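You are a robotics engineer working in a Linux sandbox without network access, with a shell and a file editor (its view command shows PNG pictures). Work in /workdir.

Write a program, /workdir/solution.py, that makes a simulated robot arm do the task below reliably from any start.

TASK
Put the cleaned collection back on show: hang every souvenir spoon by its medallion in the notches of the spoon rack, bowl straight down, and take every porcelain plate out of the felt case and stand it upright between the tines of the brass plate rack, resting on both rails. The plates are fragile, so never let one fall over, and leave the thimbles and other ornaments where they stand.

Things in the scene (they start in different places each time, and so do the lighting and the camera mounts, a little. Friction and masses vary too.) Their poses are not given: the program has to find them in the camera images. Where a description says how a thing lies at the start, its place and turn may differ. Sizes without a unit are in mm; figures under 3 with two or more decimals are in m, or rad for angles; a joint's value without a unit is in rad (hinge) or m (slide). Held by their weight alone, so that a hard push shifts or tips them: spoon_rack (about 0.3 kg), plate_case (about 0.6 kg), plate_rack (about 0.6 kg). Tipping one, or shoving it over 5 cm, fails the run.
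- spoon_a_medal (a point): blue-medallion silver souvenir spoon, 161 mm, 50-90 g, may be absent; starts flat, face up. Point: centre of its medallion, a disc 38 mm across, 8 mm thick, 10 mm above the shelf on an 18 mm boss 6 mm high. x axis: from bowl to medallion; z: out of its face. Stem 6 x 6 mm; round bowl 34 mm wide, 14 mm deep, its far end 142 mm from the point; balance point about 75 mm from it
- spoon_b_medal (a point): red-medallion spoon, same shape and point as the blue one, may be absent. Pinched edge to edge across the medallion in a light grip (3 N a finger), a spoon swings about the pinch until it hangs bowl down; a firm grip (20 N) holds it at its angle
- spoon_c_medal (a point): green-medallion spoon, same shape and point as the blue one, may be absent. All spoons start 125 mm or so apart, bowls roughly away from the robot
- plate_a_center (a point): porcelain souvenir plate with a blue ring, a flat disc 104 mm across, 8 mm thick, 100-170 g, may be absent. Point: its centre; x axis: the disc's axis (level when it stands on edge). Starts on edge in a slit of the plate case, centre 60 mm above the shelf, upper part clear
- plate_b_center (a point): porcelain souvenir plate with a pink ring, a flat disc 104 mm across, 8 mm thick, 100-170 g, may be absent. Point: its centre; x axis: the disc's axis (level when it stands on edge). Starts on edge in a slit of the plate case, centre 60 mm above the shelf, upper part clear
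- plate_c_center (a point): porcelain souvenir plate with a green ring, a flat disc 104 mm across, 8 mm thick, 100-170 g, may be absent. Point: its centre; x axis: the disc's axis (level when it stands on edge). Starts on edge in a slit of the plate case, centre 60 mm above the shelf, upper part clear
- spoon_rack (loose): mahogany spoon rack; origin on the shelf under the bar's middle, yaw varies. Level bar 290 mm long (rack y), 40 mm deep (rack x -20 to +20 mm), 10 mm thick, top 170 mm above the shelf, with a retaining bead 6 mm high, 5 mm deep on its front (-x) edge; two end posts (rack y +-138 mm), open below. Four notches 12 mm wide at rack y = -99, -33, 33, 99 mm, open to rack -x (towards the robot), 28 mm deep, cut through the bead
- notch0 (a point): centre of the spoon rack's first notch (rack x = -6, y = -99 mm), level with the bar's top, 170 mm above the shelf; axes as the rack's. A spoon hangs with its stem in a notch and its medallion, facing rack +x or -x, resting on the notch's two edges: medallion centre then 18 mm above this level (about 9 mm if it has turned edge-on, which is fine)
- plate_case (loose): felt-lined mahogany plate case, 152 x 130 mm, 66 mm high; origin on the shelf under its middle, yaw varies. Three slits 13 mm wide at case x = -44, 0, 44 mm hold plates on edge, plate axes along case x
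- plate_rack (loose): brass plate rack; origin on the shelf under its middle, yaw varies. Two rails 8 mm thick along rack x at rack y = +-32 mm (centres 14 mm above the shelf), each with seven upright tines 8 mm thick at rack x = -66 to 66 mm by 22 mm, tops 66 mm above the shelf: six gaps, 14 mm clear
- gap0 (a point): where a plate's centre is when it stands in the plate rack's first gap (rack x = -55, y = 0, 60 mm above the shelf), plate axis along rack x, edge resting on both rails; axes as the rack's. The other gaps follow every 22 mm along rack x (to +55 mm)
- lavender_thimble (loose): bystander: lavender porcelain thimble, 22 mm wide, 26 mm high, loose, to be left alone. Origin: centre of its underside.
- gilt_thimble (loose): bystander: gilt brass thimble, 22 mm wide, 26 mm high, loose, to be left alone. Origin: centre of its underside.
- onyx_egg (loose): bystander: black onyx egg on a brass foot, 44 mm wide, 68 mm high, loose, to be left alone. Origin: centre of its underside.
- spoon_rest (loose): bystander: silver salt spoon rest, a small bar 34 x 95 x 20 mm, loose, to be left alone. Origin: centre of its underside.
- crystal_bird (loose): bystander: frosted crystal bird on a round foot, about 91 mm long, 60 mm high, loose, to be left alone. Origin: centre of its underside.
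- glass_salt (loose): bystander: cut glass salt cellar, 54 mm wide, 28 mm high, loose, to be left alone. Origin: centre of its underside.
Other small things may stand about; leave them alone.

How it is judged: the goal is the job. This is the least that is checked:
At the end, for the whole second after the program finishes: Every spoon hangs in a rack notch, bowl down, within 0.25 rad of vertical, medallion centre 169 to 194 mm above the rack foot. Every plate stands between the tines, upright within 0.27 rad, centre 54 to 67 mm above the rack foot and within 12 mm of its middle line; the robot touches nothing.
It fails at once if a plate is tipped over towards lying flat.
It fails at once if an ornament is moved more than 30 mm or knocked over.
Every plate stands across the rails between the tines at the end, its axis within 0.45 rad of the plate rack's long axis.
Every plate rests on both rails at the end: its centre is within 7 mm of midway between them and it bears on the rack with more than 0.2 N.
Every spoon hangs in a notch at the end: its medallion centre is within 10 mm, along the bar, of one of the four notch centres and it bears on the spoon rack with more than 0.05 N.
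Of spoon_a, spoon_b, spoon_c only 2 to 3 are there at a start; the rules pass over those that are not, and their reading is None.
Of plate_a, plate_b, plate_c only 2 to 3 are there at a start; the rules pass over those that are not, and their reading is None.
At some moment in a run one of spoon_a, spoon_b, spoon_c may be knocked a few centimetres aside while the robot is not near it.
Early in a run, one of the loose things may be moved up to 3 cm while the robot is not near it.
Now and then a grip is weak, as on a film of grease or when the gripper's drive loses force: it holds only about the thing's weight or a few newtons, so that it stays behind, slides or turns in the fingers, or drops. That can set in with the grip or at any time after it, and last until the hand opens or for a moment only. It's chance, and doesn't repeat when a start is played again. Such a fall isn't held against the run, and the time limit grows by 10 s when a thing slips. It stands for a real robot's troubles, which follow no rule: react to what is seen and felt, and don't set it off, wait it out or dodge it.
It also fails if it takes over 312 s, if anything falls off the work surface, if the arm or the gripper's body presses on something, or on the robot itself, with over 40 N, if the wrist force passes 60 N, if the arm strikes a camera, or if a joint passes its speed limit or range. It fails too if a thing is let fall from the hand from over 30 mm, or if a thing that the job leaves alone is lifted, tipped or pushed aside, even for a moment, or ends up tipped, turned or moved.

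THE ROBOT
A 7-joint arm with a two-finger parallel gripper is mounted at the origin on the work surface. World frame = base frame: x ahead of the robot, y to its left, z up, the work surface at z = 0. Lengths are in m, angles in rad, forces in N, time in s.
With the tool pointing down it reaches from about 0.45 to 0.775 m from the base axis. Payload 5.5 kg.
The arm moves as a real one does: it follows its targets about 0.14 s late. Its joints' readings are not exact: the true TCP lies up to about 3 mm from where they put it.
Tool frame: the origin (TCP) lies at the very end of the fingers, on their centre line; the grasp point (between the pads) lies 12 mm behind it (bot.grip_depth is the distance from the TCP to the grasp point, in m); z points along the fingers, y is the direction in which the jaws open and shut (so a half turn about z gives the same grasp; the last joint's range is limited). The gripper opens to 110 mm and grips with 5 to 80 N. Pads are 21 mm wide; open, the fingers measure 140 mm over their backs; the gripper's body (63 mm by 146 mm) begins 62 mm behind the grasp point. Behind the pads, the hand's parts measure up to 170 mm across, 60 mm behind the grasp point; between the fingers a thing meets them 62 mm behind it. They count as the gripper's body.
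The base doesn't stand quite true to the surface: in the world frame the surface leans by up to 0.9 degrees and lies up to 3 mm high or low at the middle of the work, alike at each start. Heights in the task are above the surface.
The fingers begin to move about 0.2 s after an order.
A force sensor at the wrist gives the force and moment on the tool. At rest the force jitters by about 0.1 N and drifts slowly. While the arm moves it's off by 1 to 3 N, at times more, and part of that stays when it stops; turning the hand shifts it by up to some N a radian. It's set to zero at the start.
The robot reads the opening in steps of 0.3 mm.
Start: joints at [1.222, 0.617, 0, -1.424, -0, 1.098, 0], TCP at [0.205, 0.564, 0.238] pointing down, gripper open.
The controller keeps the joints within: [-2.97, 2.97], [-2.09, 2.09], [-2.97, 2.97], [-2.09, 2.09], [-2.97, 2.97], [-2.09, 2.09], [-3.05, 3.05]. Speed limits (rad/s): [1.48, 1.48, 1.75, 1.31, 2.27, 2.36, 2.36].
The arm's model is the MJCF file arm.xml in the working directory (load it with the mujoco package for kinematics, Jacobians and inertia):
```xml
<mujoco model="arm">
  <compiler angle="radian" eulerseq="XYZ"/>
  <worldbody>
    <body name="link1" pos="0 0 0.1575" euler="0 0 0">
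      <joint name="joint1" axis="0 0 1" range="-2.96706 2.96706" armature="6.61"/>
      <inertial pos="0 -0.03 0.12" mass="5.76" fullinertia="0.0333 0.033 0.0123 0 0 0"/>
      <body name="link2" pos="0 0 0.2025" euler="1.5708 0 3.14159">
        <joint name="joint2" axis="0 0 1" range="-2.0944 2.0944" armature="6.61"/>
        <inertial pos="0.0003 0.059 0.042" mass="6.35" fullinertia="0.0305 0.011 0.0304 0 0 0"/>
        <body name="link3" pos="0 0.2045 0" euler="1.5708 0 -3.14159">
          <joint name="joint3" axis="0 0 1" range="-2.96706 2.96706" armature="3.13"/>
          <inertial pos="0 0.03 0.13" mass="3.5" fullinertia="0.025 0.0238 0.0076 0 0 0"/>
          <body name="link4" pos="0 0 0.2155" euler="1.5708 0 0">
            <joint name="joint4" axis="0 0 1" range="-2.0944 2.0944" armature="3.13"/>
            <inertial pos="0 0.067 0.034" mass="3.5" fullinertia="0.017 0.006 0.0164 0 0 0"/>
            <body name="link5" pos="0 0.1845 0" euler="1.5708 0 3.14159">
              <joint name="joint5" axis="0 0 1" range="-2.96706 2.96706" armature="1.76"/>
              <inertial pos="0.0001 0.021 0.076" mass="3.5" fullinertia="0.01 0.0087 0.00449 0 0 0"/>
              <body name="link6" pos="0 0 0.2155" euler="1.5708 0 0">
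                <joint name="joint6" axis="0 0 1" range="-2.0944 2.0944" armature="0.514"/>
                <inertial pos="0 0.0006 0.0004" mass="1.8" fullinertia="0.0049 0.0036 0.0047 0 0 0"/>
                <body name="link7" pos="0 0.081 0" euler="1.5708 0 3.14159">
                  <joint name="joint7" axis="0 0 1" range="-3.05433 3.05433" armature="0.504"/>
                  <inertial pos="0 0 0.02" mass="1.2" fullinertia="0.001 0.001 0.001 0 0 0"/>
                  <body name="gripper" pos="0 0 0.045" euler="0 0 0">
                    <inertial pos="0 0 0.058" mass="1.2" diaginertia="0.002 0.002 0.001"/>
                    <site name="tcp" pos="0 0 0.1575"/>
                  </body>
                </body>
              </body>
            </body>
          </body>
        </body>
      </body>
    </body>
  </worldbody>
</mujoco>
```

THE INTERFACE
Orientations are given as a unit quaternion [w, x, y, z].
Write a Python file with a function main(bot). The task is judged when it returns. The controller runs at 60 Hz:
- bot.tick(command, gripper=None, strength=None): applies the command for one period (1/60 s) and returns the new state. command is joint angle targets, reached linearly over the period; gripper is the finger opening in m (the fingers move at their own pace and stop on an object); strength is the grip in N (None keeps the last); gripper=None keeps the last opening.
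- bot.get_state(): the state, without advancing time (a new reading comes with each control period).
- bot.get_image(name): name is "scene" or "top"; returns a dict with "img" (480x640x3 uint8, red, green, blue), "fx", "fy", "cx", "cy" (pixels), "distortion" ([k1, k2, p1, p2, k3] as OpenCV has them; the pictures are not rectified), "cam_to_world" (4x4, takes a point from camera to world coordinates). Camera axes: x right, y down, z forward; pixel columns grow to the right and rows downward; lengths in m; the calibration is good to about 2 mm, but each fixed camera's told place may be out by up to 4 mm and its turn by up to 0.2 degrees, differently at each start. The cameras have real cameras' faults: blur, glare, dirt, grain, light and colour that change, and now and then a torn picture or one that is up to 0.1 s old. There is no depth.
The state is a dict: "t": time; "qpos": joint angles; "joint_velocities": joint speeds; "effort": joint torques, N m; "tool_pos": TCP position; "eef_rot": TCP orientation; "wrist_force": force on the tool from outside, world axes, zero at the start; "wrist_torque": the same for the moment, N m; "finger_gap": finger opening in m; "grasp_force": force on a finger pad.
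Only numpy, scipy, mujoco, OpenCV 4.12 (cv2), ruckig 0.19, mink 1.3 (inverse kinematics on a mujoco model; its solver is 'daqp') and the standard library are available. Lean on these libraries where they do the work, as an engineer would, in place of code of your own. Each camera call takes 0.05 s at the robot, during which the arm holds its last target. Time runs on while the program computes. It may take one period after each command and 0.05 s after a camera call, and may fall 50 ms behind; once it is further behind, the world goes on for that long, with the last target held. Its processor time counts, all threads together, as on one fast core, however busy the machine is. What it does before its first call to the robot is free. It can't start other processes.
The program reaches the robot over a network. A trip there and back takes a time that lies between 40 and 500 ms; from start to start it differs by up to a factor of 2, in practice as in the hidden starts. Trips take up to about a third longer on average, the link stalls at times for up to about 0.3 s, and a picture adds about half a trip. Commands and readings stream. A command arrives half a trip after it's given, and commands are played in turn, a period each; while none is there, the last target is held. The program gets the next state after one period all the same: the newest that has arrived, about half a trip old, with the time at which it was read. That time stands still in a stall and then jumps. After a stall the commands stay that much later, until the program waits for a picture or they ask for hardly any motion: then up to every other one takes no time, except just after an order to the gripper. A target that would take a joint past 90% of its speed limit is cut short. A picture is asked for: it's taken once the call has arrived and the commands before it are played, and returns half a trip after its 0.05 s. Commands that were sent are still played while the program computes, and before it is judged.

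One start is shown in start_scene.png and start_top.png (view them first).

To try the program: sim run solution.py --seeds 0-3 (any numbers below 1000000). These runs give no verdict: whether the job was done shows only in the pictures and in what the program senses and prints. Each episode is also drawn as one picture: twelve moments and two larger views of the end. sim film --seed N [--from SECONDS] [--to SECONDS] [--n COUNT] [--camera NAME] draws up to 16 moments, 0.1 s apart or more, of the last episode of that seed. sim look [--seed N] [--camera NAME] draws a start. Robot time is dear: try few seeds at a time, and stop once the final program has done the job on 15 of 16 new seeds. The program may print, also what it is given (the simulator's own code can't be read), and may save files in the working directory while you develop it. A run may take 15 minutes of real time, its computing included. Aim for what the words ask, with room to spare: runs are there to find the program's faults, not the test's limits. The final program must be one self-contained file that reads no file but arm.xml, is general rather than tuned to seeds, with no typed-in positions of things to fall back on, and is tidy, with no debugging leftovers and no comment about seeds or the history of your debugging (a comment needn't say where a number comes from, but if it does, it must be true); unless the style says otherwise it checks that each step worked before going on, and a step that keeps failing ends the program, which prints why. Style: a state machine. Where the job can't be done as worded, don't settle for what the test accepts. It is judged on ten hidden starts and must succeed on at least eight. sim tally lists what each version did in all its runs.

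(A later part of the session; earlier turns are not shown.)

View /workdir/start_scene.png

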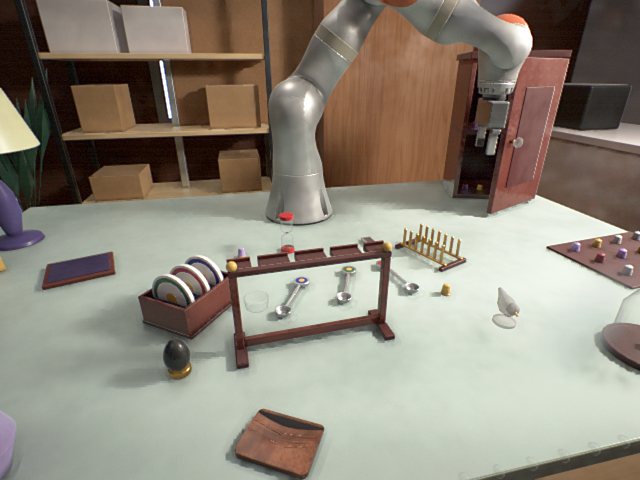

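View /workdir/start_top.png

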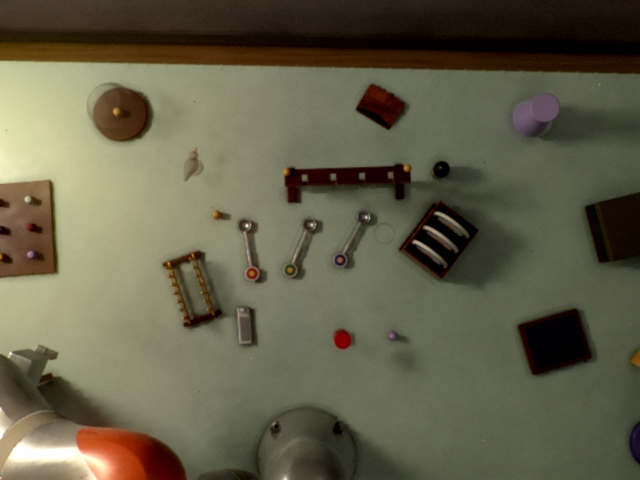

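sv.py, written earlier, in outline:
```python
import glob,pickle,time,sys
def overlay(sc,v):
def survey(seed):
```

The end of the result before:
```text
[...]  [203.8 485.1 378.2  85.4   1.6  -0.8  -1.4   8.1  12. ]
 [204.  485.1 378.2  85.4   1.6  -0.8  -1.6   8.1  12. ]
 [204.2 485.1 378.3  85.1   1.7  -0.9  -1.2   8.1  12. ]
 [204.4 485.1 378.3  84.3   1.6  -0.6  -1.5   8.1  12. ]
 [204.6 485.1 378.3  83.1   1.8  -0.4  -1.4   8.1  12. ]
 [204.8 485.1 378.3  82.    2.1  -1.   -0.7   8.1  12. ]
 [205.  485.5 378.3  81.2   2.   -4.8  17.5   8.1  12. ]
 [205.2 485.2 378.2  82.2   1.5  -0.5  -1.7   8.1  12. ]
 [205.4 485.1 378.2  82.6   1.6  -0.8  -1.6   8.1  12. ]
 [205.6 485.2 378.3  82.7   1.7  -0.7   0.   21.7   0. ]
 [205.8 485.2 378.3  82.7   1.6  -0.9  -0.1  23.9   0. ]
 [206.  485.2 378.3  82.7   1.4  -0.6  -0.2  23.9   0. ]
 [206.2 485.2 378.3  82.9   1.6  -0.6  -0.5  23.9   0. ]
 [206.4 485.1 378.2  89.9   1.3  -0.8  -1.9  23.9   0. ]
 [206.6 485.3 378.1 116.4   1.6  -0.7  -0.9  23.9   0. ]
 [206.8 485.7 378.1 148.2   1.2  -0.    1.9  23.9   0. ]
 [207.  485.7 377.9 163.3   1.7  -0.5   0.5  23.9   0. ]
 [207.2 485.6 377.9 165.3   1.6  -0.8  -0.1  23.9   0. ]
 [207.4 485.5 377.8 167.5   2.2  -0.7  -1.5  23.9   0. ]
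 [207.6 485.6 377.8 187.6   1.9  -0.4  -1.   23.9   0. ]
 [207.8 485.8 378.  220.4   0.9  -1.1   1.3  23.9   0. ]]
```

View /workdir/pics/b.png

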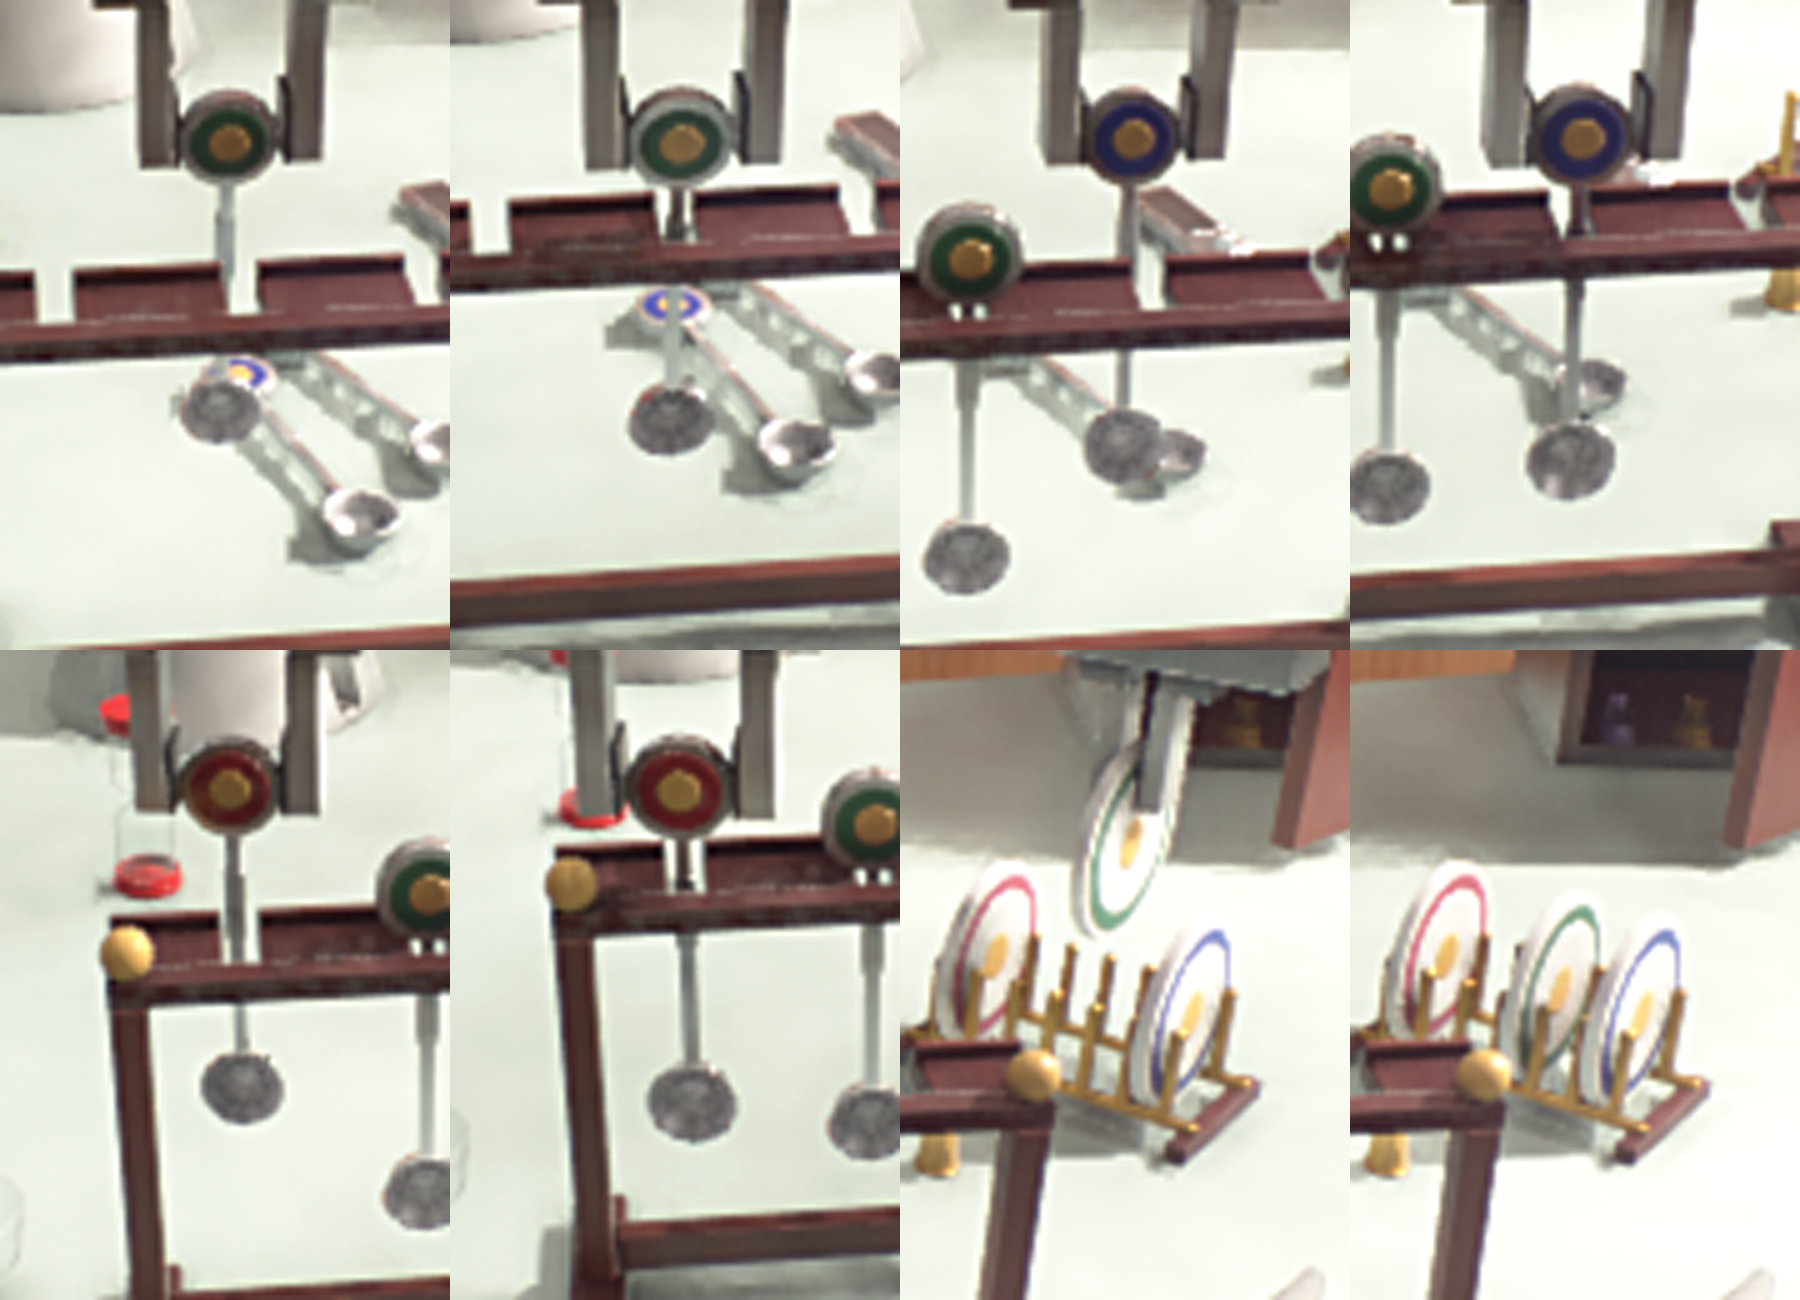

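```bash
cd /workdir; cat > rv.py <<'E'
from sv import *
def views(seed):
    rec,L=pickle.load(open(f'data/r{seed}.pkl','rb'));return rec,L
def V(r,b=None):
    K=r['K'];c=Camera(dict(fx=K[0,0],fy=K[1,1],cx=K[0,2],cy=K[1,2],img=r['img'],distortion=np.zeros(5),cam_to_world=r['cam']));return View(c,[r['img']],b)
def SC(r): return Scene(r['shelf'],dict(r['places']),dict(r['cased']),set(r['racked']),dict(r['hung']))
E
python - <<'E'
from rv import *
rows=[]
for s,t in((2,73.9),(4,71.8)):
    rec,L=views(s);a,b,c=[r for r in rec if abs(r['t']-t)<.1][:3]
    ch=blur(V(c).change(V(a)),1.5);sc=SC(c);vs=[V(a),V(b)];sc.find_spoons(vs,set());sc.find_clutter(vs)
    rows.append(np.hstack([overlay(sc,vs[0])[250:720,200:1050],cv2.cvtColor(cv2.resize(np.uint8((ch*1000).clip(0,255)),None,fx=2,fy=2),8)[250:720,200:1050]]))
cv2.imwrite('pics/b.png',np.vstack(rows))
E
```

View /workdir/pics/b.png

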